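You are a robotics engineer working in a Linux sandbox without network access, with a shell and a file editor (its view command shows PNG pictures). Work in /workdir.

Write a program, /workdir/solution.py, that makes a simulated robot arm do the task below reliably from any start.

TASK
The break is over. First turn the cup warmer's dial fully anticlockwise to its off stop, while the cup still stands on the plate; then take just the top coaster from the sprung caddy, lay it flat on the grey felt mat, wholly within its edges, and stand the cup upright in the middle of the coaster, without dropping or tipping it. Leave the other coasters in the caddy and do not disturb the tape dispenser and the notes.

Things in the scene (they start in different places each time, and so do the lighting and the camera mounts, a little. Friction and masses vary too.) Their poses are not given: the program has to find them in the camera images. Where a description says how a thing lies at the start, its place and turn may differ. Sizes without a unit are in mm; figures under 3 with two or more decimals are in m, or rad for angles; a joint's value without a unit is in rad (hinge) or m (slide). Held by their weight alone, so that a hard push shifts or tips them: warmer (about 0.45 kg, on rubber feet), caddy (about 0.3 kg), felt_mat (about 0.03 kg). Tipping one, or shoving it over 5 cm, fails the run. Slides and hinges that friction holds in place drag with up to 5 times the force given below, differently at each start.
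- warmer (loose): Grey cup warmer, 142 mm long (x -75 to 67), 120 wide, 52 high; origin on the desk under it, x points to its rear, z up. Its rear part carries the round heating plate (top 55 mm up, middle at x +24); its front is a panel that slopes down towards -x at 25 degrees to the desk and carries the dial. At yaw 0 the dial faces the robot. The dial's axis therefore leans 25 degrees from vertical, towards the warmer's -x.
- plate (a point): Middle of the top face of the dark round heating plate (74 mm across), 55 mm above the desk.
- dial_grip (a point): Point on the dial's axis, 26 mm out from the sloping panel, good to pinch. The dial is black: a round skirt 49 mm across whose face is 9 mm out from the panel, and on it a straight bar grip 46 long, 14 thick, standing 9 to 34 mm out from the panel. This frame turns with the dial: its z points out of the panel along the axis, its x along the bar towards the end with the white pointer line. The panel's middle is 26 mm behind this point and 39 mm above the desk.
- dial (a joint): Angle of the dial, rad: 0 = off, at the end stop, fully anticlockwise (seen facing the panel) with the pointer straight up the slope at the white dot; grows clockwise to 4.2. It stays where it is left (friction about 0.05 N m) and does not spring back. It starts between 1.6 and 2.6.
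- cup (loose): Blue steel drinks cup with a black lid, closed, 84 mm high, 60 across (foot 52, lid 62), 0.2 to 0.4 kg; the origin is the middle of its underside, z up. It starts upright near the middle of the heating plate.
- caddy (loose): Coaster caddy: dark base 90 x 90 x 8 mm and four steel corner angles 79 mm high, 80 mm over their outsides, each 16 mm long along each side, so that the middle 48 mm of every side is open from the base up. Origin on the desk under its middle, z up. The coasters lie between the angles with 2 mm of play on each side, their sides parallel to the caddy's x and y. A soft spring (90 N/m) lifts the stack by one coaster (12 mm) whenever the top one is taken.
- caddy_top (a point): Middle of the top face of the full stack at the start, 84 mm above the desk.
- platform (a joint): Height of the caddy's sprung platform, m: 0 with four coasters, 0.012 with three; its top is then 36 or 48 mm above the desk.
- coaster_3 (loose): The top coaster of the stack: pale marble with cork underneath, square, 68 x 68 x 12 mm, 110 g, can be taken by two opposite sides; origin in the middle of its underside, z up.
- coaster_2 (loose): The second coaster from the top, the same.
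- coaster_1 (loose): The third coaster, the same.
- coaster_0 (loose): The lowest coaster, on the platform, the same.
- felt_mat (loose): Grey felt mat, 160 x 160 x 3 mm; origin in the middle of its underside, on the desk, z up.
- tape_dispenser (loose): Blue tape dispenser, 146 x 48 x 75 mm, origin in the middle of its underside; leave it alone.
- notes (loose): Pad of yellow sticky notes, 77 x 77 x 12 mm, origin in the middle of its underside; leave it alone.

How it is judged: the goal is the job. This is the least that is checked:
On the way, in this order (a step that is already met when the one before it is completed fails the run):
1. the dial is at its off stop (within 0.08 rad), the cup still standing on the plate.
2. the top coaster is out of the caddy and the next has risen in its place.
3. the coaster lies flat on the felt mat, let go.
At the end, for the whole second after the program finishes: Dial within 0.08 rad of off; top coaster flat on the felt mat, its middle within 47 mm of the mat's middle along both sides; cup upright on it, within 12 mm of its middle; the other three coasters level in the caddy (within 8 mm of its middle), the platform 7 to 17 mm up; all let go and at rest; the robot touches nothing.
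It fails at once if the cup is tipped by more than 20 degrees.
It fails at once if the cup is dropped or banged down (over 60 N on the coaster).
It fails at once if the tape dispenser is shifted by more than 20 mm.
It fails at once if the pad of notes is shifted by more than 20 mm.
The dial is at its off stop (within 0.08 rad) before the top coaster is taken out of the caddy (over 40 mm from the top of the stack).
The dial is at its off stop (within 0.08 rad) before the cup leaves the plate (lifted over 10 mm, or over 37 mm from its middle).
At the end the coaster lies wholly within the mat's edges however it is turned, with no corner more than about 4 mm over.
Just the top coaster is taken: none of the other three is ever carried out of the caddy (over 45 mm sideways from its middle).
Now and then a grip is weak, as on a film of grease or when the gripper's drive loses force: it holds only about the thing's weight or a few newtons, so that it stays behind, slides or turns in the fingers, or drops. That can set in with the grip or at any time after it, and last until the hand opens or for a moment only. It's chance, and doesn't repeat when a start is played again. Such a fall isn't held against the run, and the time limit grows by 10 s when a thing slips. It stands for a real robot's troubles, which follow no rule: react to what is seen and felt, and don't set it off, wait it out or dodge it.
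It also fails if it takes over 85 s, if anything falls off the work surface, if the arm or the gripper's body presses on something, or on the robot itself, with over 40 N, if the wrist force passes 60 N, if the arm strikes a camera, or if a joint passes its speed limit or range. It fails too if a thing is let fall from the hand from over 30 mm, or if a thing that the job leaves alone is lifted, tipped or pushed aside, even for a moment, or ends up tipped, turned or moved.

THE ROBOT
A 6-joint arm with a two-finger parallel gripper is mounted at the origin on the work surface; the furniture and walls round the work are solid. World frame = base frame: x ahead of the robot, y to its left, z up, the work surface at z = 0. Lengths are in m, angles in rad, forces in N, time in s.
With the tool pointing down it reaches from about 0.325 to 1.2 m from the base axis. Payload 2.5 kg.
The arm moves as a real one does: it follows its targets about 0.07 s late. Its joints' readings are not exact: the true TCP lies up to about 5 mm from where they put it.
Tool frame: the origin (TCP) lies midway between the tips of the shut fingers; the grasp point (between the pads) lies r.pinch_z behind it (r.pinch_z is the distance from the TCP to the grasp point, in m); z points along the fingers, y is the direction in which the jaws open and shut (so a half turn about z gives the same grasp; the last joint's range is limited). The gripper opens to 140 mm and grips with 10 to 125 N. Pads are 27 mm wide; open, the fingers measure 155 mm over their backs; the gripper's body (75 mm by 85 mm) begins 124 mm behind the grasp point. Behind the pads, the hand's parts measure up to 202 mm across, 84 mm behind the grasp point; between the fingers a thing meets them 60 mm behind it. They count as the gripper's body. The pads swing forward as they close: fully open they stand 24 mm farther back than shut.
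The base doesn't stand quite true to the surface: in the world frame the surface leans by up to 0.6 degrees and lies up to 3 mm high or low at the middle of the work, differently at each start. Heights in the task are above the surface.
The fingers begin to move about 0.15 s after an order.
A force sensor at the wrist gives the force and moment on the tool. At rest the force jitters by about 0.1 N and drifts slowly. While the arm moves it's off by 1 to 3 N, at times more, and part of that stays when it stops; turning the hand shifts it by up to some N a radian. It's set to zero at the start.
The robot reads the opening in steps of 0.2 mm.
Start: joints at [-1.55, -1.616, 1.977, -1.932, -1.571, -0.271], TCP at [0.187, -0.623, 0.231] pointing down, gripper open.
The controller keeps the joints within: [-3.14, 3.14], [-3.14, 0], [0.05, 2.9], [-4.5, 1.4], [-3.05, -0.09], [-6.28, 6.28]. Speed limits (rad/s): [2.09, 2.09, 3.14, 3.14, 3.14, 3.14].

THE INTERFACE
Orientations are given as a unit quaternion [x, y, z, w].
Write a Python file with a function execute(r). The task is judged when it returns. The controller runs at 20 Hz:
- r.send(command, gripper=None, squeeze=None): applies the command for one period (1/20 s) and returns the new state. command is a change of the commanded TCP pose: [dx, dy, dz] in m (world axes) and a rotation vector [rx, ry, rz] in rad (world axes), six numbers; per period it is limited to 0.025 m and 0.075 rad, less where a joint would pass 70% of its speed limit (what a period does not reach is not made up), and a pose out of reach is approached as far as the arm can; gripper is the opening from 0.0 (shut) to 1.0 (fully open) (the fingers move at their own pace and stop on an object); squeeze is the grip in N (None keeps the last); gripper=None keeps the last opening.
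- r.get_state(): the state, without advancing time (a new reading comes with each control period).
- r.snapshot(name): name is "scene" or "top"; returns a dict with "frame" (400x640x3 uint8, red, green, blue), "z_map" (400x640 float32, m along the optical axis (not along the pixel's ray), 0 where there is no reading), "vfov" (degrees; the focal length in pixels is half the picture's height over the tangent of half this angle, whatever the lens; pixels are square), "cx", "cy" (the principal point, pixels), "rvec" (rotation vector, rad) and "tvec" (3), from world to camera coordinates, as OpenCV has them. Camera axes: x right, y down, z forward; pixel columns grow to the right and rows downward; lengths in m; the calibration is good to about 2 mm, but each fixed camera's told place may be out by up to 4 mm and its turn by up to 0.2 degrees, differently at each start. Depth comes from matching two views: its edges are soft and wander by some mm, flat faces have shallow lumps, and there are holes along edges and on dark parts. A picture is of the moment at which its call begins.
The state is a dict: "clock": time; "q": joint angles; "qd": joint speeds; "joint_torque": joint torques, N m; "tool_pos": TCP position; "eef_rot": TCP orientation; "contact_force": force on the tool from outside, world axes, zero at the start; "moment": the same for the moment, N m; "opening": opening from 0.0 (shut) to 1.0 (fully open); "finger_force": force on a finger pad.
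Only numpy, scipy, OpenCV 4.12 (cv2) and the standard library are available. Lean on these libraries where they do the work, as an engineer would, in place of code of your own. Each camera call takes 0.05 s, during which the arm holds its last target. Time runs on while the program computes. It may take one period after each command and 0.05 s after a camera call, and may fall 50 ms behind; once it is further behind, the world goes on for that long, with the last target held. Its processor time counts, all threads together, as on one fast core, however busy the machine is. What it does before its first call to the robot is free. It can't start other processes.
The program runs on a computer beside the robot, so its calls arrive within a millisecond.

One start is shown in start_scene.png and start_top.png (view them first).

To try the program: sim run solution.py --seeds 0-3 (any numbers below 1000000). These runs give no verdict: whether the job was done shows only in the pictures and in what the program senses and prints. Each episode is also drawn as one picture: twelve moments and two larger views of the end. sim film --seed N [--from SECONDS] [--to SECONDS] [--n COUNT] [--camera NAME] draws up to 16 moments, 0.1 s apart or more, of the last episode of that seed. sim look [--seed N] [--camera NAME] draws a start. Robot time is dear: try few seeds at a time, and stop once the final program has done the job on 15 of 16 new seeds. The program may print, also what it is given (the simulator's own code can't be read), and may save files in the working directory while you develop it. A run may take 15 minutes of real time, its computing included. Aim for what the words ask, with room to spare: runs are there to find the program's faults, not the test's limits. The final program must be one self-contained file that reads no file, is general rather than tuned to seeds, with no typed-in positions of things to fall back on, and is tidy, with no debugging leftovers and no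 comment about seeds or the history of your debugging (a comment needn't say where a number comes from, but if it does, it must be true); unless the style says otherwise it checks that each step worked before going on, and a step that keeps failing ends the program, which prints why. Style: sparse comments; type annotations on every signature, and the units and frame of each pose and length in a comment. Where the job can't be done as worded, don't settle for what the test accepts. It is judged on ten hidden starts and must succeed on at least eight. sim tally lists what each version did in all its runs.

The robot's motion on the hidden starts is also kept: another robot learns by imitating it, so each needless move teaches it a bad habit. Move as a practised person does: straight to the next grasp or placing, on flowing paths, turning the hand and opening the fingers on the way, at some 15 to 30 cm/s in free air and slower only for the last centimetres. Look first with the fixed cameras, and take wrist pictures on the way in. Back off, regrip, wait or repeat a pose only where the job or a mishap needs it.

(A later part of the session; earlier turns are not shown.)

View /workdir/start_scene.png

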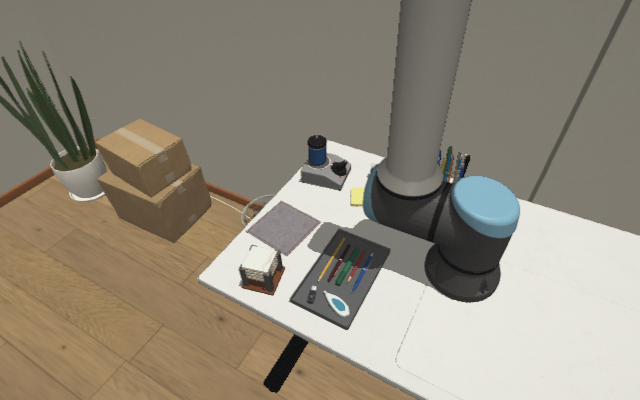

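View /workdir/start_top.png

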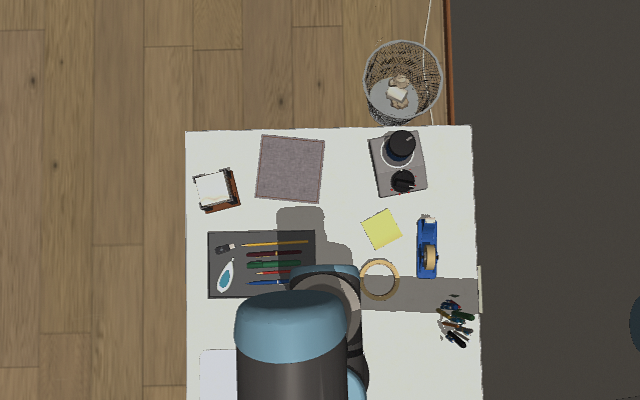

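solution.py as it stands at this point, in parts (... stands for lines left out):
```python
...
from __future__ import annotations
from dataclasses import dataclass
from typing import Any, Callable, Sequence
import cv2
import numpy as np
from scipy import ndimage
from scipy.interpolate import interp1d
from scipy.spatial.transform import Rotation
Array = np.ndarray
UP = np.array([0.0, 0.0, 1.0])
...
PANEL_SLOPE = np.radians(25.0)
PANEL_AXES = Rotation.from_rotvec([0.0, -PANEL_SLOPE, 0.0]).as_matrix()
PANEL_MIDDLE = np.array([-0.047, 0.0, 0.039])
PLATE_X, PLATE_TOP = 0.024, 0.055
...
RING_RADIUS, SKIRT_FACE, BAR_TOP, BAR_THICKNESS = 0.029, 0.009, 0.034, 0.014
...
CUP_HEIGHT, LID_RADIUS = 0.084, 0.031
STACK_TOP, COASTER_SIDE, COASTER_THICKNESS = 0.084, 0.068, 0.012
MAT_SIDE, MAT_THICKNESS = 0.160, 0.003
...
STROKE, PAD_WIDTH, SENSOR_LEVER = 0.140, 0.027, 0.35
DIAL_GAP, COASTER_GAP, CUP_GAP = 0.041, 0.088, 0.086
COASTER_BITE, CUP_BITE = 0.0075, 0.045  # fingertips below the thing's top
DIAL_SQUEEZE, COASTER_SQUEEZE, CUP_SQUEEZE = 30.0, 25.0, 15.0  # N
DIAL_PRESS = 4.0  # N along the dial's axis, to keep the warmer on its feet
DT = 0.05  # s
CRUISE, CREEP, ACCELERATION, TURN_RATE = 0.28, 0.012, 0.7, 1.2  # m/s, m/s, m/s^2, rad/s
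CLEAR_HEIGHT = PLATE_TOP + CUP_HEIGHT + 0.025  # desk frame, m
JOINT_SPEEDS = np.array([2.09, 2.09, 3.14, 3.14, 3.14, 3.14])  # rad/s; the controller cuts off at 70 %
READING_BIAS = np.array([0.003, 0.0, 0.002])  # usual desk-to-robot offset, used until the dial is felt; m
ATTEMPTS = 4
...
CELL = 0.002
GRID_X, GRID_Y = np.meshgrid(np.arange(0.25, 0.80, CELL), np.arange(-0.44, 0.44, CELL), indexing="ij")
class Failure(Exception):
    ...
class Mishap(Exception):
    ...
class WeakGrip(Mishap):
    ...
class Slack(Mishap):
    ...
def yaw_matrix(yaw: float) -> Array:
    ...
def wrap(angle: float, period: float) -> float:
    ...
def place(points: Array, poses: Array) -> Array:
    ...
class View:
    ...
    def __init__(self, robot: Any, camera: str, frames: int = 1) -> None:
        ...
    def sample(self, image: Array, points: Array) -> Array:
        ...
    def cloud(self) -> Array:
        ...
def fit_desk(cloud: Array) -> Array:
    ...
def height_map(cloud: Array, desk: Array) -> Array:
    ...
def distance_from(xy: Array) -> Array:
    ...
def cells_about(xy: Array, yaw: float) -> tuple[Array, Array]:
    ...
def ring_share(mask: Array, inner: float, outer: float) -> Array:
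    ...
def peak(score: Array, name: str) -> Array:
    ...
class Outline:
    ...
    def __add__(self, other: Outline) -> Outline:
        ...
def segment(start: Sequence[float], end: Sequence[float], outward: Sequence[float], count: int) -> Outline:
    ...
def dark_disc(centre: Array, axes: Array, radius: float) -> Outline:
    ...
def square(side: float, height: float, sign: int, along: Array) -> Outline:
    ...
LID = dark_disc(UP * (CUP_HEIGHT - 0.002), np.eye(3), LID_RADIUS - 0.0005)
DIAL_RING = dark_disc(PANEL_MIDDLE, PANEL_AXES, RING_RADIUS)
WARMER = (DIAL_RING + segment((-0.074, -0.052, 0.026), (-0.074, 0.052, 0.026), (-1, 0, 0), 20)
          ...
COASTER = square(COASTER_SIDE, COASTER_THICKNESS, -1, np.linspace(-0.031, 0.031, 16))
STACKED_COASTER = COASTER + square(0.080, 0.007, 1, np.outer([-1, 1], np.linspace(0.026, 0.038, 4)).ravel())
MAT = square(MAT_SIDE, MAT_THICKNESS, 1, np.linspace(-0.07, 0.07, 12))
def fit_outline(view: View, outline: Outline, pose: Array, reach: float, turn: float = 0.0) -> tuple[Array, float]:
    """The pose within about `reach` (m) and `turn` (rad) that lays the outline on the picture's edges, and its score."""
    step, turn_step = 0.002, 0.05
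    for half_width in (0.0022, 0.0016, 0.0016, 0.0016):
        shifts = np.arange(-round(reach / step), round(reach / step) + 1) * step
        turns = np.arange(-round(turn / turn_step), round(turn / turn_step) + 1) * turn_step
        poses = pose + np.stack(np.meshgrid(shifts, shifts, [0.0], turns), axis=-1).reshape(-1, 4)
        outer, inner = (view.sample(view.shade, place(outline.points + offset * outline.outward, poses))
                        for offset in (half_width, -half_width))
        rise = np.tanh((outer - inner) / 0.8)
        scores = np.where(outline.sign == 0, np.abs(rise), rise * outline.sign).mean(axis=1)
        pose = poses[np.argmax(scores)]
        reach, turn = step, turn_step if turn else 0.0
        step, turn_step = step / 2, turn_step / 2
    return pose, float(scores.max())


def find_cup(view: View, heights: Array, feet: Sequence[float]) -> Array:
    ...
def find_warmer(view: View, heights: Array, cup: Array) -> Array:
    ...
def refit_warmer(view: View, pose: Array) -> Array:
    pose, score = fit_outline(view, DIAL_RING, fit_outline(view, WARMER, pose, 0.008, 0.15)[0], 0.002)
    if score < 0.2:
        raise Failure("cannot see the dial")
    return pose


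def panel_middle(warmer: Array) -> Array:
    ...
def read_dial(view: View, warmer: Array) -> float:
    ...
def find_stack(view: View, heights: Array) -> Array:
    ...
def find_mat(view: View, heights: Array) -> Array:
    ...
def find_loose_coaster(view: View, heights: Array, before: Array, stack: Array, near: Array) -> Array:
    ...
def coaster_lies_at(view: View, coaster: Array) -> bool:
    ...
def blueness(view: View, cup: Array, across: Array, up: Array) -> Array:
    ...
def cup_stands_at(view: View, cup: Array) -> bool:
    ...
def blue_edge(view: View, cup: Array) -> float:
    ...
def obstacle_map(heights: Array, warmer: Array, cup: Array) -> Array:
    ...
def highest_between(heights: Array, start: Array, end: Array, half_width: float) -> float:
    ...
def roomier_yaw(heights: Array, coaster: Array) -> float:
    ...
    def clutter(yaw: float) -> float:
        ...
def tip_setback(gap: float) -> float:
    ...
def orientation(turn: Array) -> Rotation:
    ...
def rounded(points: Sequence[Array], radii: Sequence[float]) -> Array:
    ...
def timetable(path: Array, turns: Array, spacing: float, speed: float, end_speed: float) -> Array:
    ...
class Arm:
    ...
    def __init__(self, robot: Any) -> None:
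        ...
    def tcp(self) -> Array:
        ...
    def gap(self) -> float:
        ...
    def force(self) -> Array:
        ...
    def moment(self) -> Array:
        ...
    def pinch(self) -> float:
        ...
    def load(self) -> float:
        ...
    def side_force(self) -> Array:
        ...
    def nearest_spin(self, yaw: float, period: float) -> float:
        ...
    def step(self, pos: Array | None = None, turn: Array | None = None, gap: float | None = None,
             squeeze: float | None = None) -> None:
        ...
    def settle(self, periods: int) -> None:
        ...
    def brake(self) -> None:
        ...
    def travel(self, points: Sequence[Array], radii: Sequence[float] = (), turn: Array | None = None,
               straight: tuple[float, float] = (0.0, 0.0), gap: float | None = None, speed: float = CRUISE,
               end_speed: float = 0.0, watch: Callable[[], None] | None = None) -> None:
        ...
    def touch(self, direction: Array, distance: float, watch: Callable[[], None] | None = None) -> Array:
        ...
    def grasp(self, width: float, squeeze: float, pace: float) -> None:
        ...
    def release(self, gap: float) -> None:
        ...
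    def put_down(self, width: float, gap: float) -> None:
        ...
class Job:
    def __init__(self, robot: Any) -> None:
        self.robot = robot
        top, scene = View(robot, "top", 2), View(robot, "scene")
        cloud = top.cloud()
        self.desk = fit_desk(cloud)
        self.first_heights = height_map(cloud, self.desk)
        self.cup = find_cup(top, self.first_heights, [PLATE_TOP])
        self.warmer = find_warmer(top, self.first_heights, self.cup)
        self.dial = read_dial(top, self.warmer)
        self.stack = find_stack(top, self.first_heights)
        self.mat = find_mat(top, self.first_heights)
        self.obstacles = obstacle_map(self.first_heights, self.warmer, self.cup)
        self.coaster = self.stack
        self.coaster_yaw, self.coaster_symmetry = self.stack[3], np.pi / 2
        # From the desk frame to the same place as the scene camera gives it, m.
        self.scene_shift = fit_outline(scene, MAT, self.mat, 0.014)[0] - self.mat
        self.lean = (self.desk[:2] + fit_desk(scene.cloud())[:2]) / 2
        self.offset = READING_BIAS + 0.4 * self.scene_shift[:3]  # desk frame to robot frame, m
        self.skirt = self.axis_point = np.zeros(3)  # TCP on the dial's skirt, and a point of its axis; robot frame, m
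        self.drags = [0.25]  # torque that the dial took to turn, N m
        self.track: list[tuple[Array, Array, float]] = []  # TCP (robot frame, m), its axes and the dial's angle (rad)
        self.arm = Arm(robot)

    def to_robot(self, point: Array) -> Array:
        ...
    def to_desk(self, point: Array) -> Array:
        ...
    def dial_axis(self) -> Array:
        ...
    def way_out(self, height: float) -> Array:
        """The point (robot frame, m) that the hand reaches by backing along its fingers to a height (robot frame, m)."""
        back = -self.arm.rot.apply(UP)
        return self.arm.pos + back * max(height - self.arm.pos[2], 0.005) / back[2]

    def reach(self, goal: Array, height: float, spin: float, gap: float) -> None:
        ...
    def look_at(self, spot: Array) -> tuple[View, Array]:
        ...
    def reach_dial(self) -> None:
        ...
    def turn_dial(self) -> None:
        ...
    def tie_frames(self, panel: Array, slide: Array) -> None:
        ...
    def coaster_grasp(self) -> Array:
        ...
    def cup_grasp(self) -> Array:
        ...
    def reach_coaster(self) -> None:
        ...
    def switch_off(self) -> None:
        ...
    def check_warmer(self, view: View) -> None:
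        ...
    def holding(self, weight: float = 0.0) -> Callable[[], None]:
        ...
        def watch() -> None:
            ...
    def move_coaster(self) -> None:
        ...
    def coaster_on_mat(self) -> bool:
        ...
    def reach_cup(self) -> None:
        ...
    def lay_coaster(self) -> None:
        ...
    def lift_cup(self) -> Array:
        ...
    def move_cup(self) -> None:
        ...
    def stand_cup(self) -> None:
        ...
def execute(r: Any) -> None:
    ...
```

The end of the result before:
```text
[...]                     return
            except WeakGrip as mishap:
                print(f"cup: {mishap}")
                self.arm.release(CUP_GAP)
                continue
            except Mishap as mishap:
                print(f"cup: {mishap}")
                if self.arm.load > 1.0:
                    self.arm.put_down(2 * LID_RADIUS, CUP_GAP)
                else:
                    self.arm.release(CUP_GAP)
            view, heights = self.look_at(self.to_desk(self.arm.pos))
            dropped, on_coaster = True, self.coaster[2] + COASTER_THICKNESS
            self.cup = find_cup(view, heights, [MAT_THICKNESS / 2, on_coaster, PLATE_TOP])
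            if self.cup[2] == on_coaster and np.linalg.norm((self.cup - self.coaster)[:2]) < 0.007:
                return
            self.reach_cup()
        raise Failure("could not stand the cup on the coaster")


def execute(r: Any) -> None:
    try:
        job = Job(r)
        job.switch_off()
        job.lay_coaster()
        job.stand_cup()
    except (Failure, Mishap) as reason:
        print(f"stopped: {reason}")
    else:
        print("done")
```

```bash
cd /workdir; python3 - <<'E'
s=open('solution.py').read()
def rep(a,b):
    global s
    assert s.count(a)==1,a
    s=s.replace(a,b)
rep('"""The pose within about `reach` (m) and `turn` (rad) that lays the outline on the picture\'s edges, and its score."""','"""The pose within about `reach` (m) and `turn` (rad) that best fits the picture\'s edges, and its score."""')
rep('"""The point (robot frame, m) that the hand reaches by backing along its fingers to a height (robot frame, m)."""','"""Where the hand gets to by backing along its fingers to a height; both in the robot frame, m."""')
rep("if score < 0.2:","if score < 0.12:")
rep("        self.cup = find_cup(top","        # Poses: desk frame, m and rad.\n        self.cup = find_cup(top")
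open('solution.py','w').write(s)
E
sim run solution.py --seeds 200-207
```

```text
seed 200: ran (24.17 s, 0.17 s of it while the program computed)
  peaks (forces smoothed over 0.04 s; joint_speed as a share of its limit): {'wrist_N': 19.35, 'joint_speed': 0.48}
  printed:
    done
seed 201: ran (24.45 s, 0.15 s of it while the program computed)
  peaks (forces smoothed over 0.04 s; joint_speed as a share of its limit): {'wrist_N': 16.64, 'joint_speed': 0.59}
  printed:
    done
seed 202: ran (22.53 s, 0.18 s of it while the program computed)
  peaks (forces smoothed over 0.04 s; joint_speed as a share of its limit): {'wrist_N': 17.83, 'joint_speed': 0.46}
  printed:
    done
seed 203: ran (22.15 s, 0.2 s of it while the program computed)
  peaks (forces smoothed over 0.04 s; joint_speed as a share of its limit): {'wrist_N': 19.63, 'joint_speed': 0.55}
  printed:
    done
seed 204: ran (23.92 s, 0.17 s of it while the program computed)
  peaks (forces smoothed over 0.04 s; joint_speed as a share of its limit): {'wrist_N': 16.4, 'joint_speed': 0.5}
  printed:
    done
seed 205: ran (23.85 s, 0.15 s of it while the program computed)
  peaks (forces smoothed over 0.04 s; joint_speed as a share of its limit): {'wrist_N': 18.84, 'joint_speed': 0.62}
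  printed:
    done
seed 206: ran (23.12 s, 0.17 s of it while the program computed)
  peaks (forces smoothed over 0.04 s; joint_speed as a share of its limit): {'wrist_N': 11.85, 'joint_speed': 0.52}
  printed:
    done
seed 207: ran (22.32 s, 0.17 s of it while the program computed)
  peaks (forces smoothed over 0.04 s; joint_speed as a share of its limit): {'wrist_N': 17.52, 'joint_speed': 0.61}
  printed:
    done
seed 200 drawn, picture: /workdir/pics/film_83_200.png
seed 201 drawn, picture: /workdir/pics/film_83_201.png
seed 202 drawn, picture: /workdir/pics/film_83_202.png
seed 203 drawn, picture: /workdir/pics/film_83_203.png
seed 204 drawn, picture: /workdir/pics/film_83_204.png
seed 205 drawn, picture: /workdir/pics/film_83_205.png
seed 206 drawn, picture: /workdir/pics/film_83_206.png
seed 207 drawn, picture: /workdir/pics/film_83_207.png
8 run
```

```bash
cd /workdir; sim run solution.py --seeds 208-215 | grep -v drawn; python3 - <<'E'
import cv2,glob,numpy as np
for n,rg in (('D',range(200,208)),('E',range(208,216))):
    t=[]
    for s in rg:
        im=cv2.imread(glob.glob(f'pics/film_*_{s}.png')[0])
        t.append(cv2.resize(np.hstack([im[780:980,120:490],im[820:1020,730:1000]]),None,fx=1.5,fy=1.5,interpolation=cv2.INTER_CUBIC))
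    cv2.imwrite(n+'.png',np.vstack([np.hstack(t[i:i+2]) for i in range(0,8,2)]))
E
```

View /workdir/D.png

View /workdir/E.png

```text
seed 208: ran (23.82 s, 0.17 s of it while the program computed)
  peaks (forces smoothed over 0.04 s; joint_speed as a share of its limit): {'wrist_N': 14.22, 'joint_speed': 0.46}
  printed:
    cup: it slid in the fingers
    done
seed 209: ran (22.07 s, 0.17 s of it while the program computed)
  peaks (forces smoothed over 0.04 s; joint_speed as a share of its limit): {'wrist_N': 14.56, 'joint_speed': 0.52}
  printed:
    done
seed 210: ran (24.2 s, 0.15 s of it while the program computed)
  peaks (forces smoothed over 0.04 s; joint_speed as a share of its limit): {'wrist_N': 24.01, 'joint_speed': 0.51}
  printed:
    cup: it slid in the fingers
    done
seed 211: ran (24.16 s, 0.16 s of it while the program computed)
  peaks (forces smoothed over 0.04 s; joint_speed as a share of its limit): {'wrist_N': 20.86, 'joint_speed': 0.52}
  printed:
    done
seed 212: ran (21.51 s, 0.16 s of it while the program computed)
  peaks (forces smoothed over 0.04 s; joint_speed as a share of its limit): {'wrist_N': 18.79, 'joint_speed': 0.54}
  printed:
    done
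seed 213: ran (23.82 s, 0.12 s of it while the program computed)
  peaks (forces smoothed over 0.04 s; joint_speed as a share of its limit): {'wrist_N': 20.04, 'joint_speed': 0.51}
  printed:
    done
seed 214: ran (22.22 s, 0.12 s of it while the program computed)
  peaks (forces smoothed over 0.04 s; joint_speed as a share of its limit): {'wrist_N': 14.9, 'joint_speed': 0.63}
  printed:
    done
seed 215: ran (24.21 s, 0.16 s of it while the program computed)
  peaks (forces smoothed over 0.04 s; joint_speed as a share of its limit): {'wrist_N': 15.48, 'joint_speed': 0.49}
  printed:
    done
8 run
```

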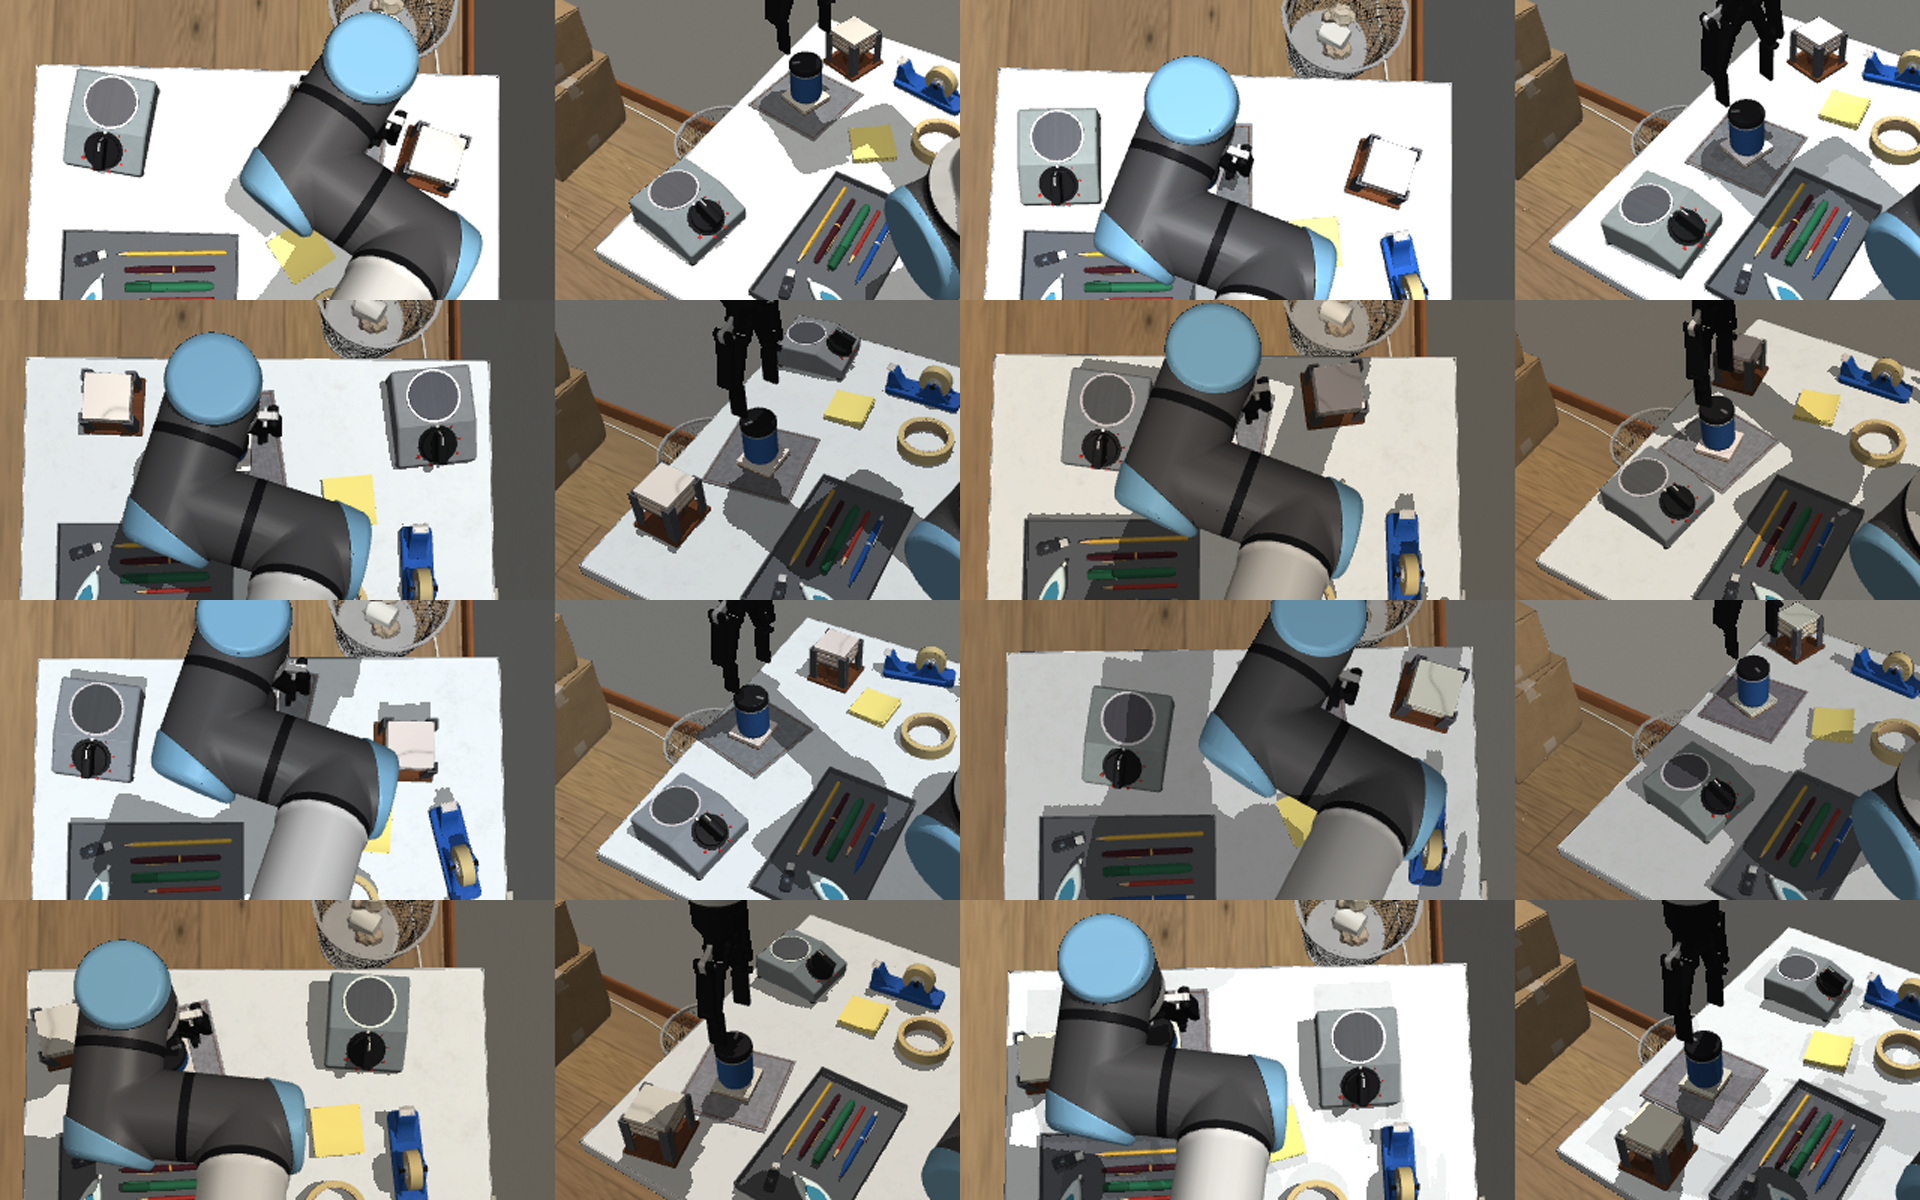

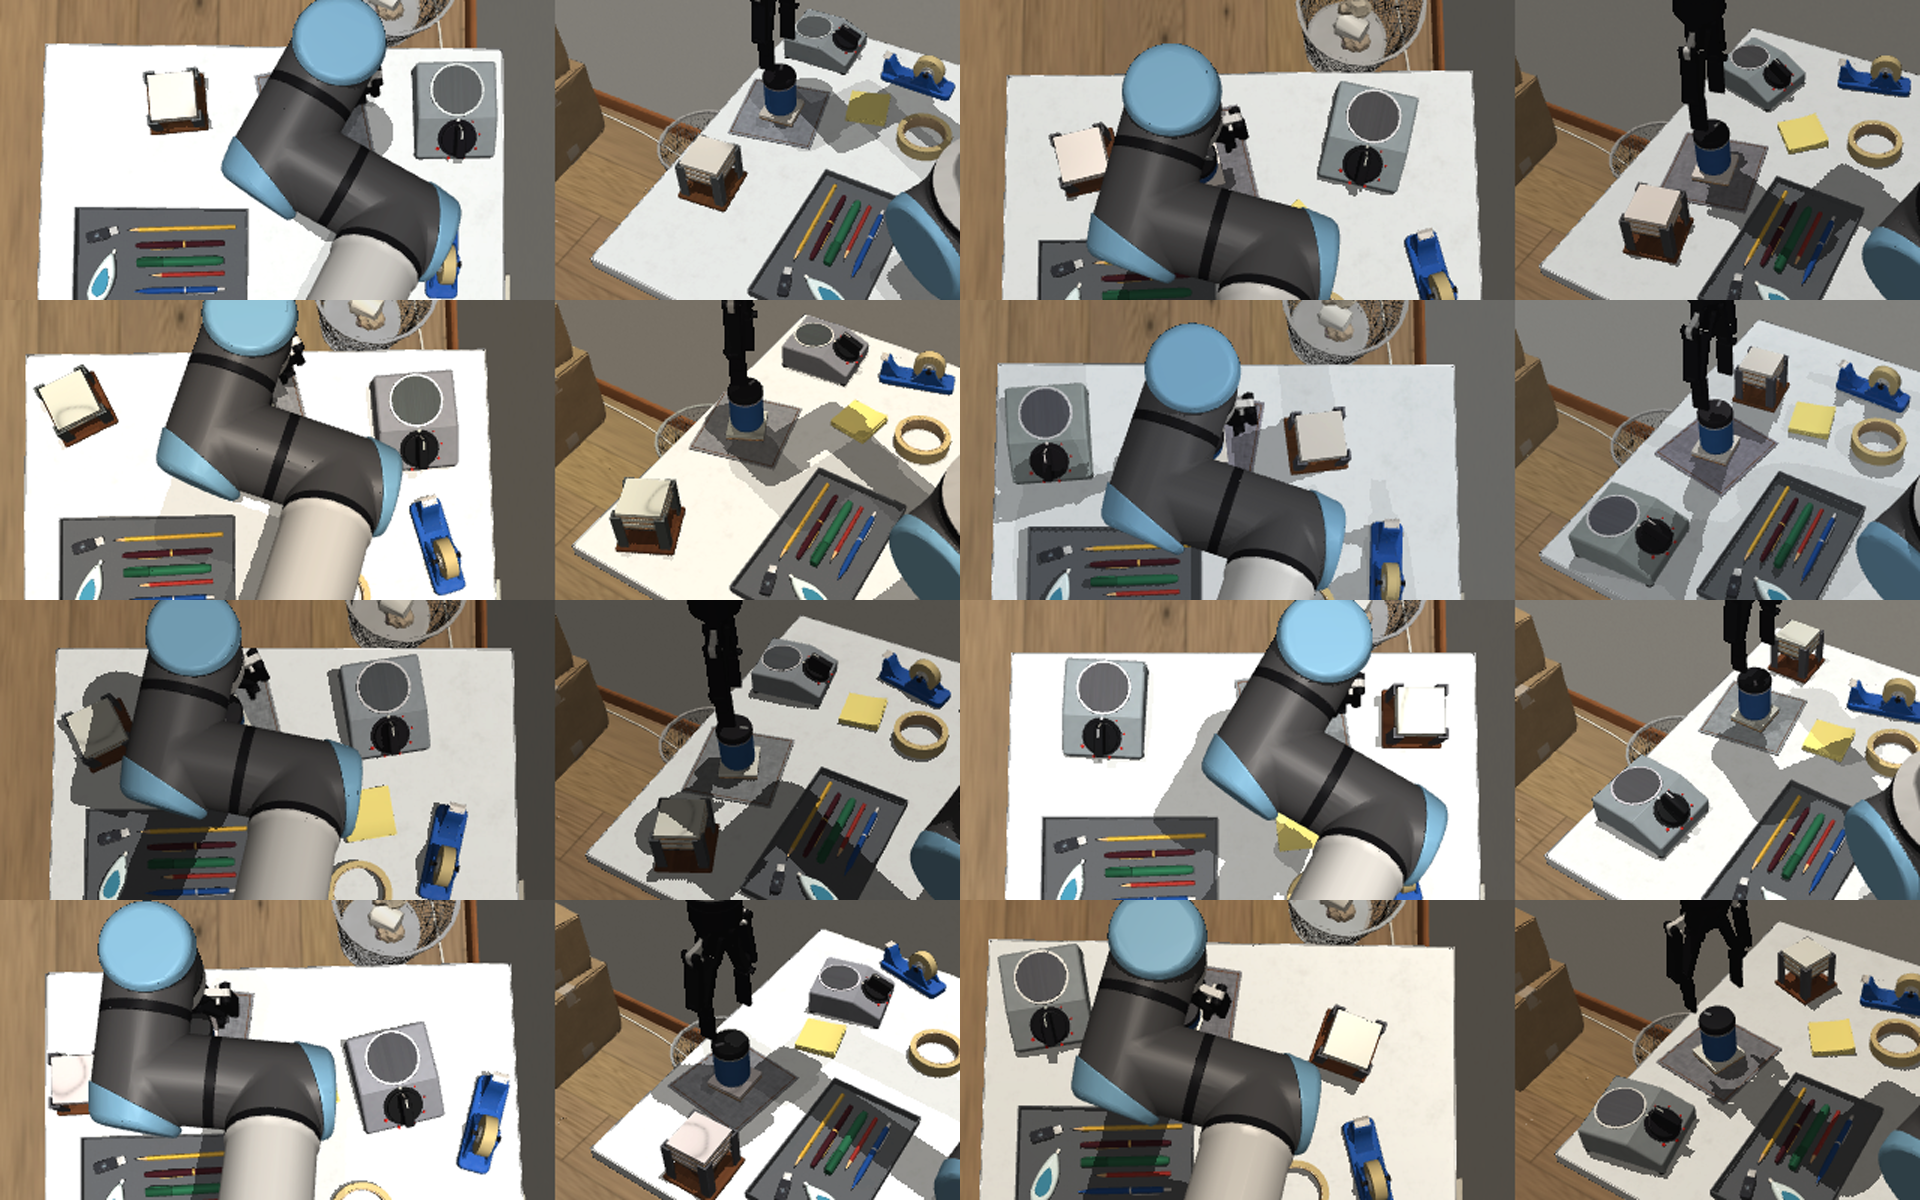

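```bash
cd /workdir; sim film --seed 208 --from 15.9 --to 19.4 --n 16 --camera scene; sim film --seed 210 --from 16.2 --to 19.7 --n 16 --camera scene; python3 - <<'E'
import cv2,glob,numpy as np
o=[]
for s in (208,210):
    im=cv2.imread(sorted(glob.glob(f'pics/part_*_{s}.png'))[-1]);h,w=im.shape[0]//4,im.shape[1]//4;print(im.shape)
    t=[cv2.resize(im[i*h+int(.15*h):i*h+int(.48*h),j*w+int(.42*w):j*w+int(.58*w)],None,fx=4.5,fy=4.5,interpolation=cv2.INTER_CUBIC) for i in range(4) for j in range(4)]
    o+=[np.hstack(t[:8]),np.hstack(t[8:])]
cv2.imwrite('D.png',np.vstack(o))
E
```

View /workdir/D.png

```text
picture: /workdir/pics/part_2_208.png
picture: /workdir/pics/part_3_210.png
(900, 1200, 3)
(900, 1200, 3)
```

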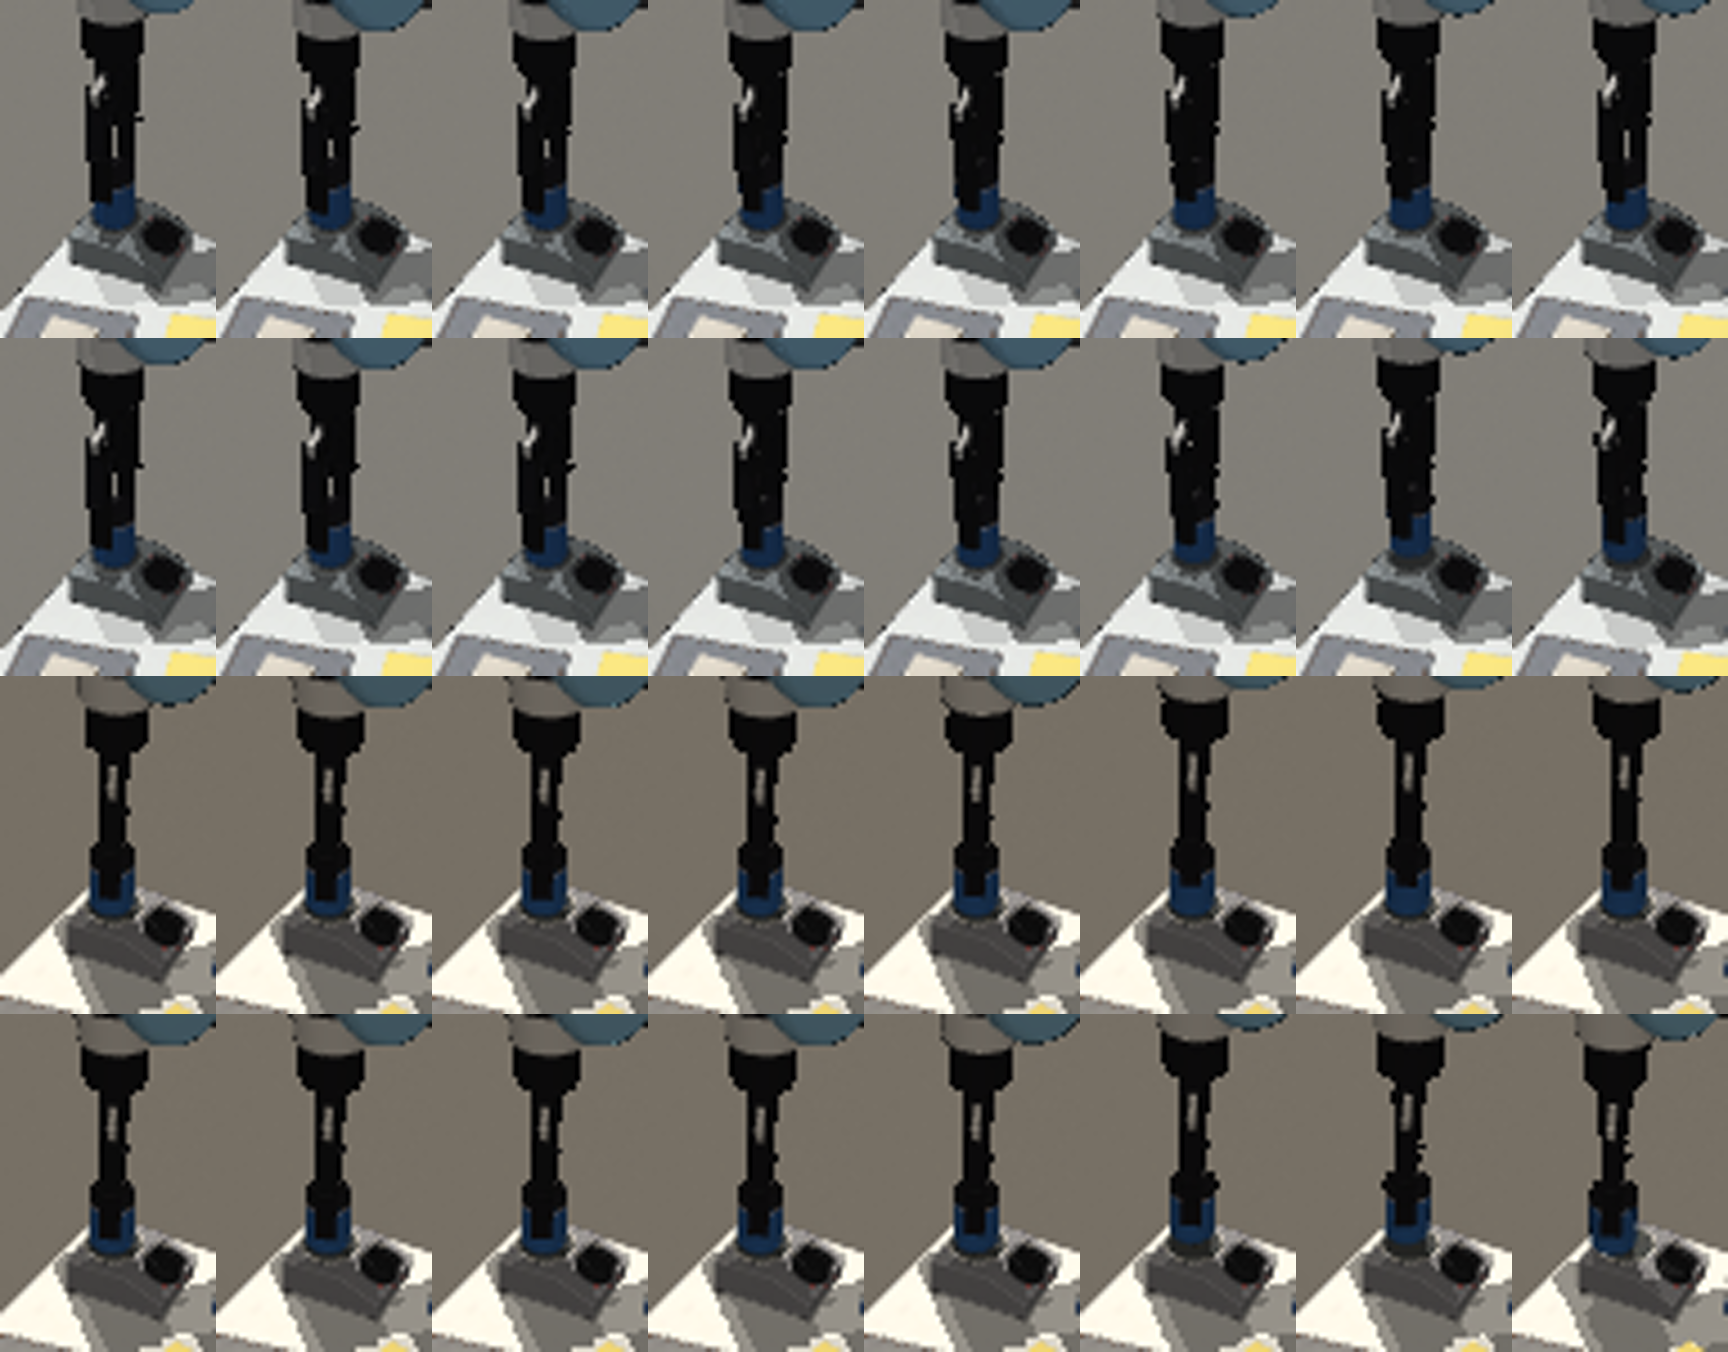

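```bash
cd /workdir; python3 - <<'E'
import ast
s=open('solution.py').read();t=ast.parse(s)
print([f.name for f in ast.walk(t) if isinstance(f,ast.FunctionDef) and (f.returns is None or any(a.annotation is None and a.arg!='self' for a in f.args.args))], len(s.splitlines()), 'seed' in s, 'open(' in s)
names=[n.name for n in ast.walk(t) if isinstance(n,(ast.FunctionDef,ast.ClassDef))]
print([n for n in names if s.count(n)<2])
E
sim tally | tail -30; rm -rf data logs __pycache__ D.png E.png S.png T.png l.txt; find . -maxdepth 1 -name '*.py' ! -name solution.py -delete; ls
```

```text
[] 862 False False
['execute', '__add__']
versions 1-2: 53 runs
version 3, probe.py: 1 runs, on seeds 0; peak wrist force 13 N, highest fall 0 mm, largest shift of a thing to be left alone 0 mm
version 4, dev.py: 1 runs, on seeds 0; peak wrist force 17 N, highest fall 0 mm, largest shift of a thing to be left alone 0 mm
version 5, dev.py: 1 runs, on seeds 0; peak wrist force 16 N, highest fall 0 mm, largest shift of a thing to be left alone 0 mm
version 6, dev.py: 4 runs, on seeds 4-5,8,11; peak wrist force 61 N, highest fall 0 mm, largest shift of a thing to be left alone 0 mm
version 7, dev.py: 6 runs, on seeds 12-17; peak wrist force 20 N, highest fall 0 mm, largest shift of a thing to be left alone 0 mm
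version 8, probe.py: 4 runs, on seeds 12-15; peak wrist force 15 N, highest fall 0 mm, largest shift of a thing to be left alone 0 mm
version 9, dev.py: 1 runs, on seeds 105; peak wrist force 19 N, highest fall 0 mm, largest shift of a thing to be left alone 0 mm
version 10, f1.py: 1 runs, on seeds 20; peak wrist force 14 N, highest fall 54 mm, largest shift of a thing to be left alone 0 mm
version 11, f2.py: 1 runs, on seeds 21; peak wrist force 19 N, highest fall 10 mm, largest shift of a thing to be left alone 0 mm
version 12, f1.py: 1 runs, on seeds 4; peak wrist force 11 N, highest fall 64 mm, largest shift of a thing to be left alone 0 mm
version 13, f2.py: 1 runs, on seeds 22; peak wrist force 20 N, highest fall 1 mm, largest shift of a thing to be left alone 0 mm
version 14, solution.py as it stands: 16 runs, on seeds 200-215; peak wrist force 24 N, highest fall 0 mm, largest shift of a thing to be left alone 0 mm
pics
solution.py
start_scene.png
start_top.png
```

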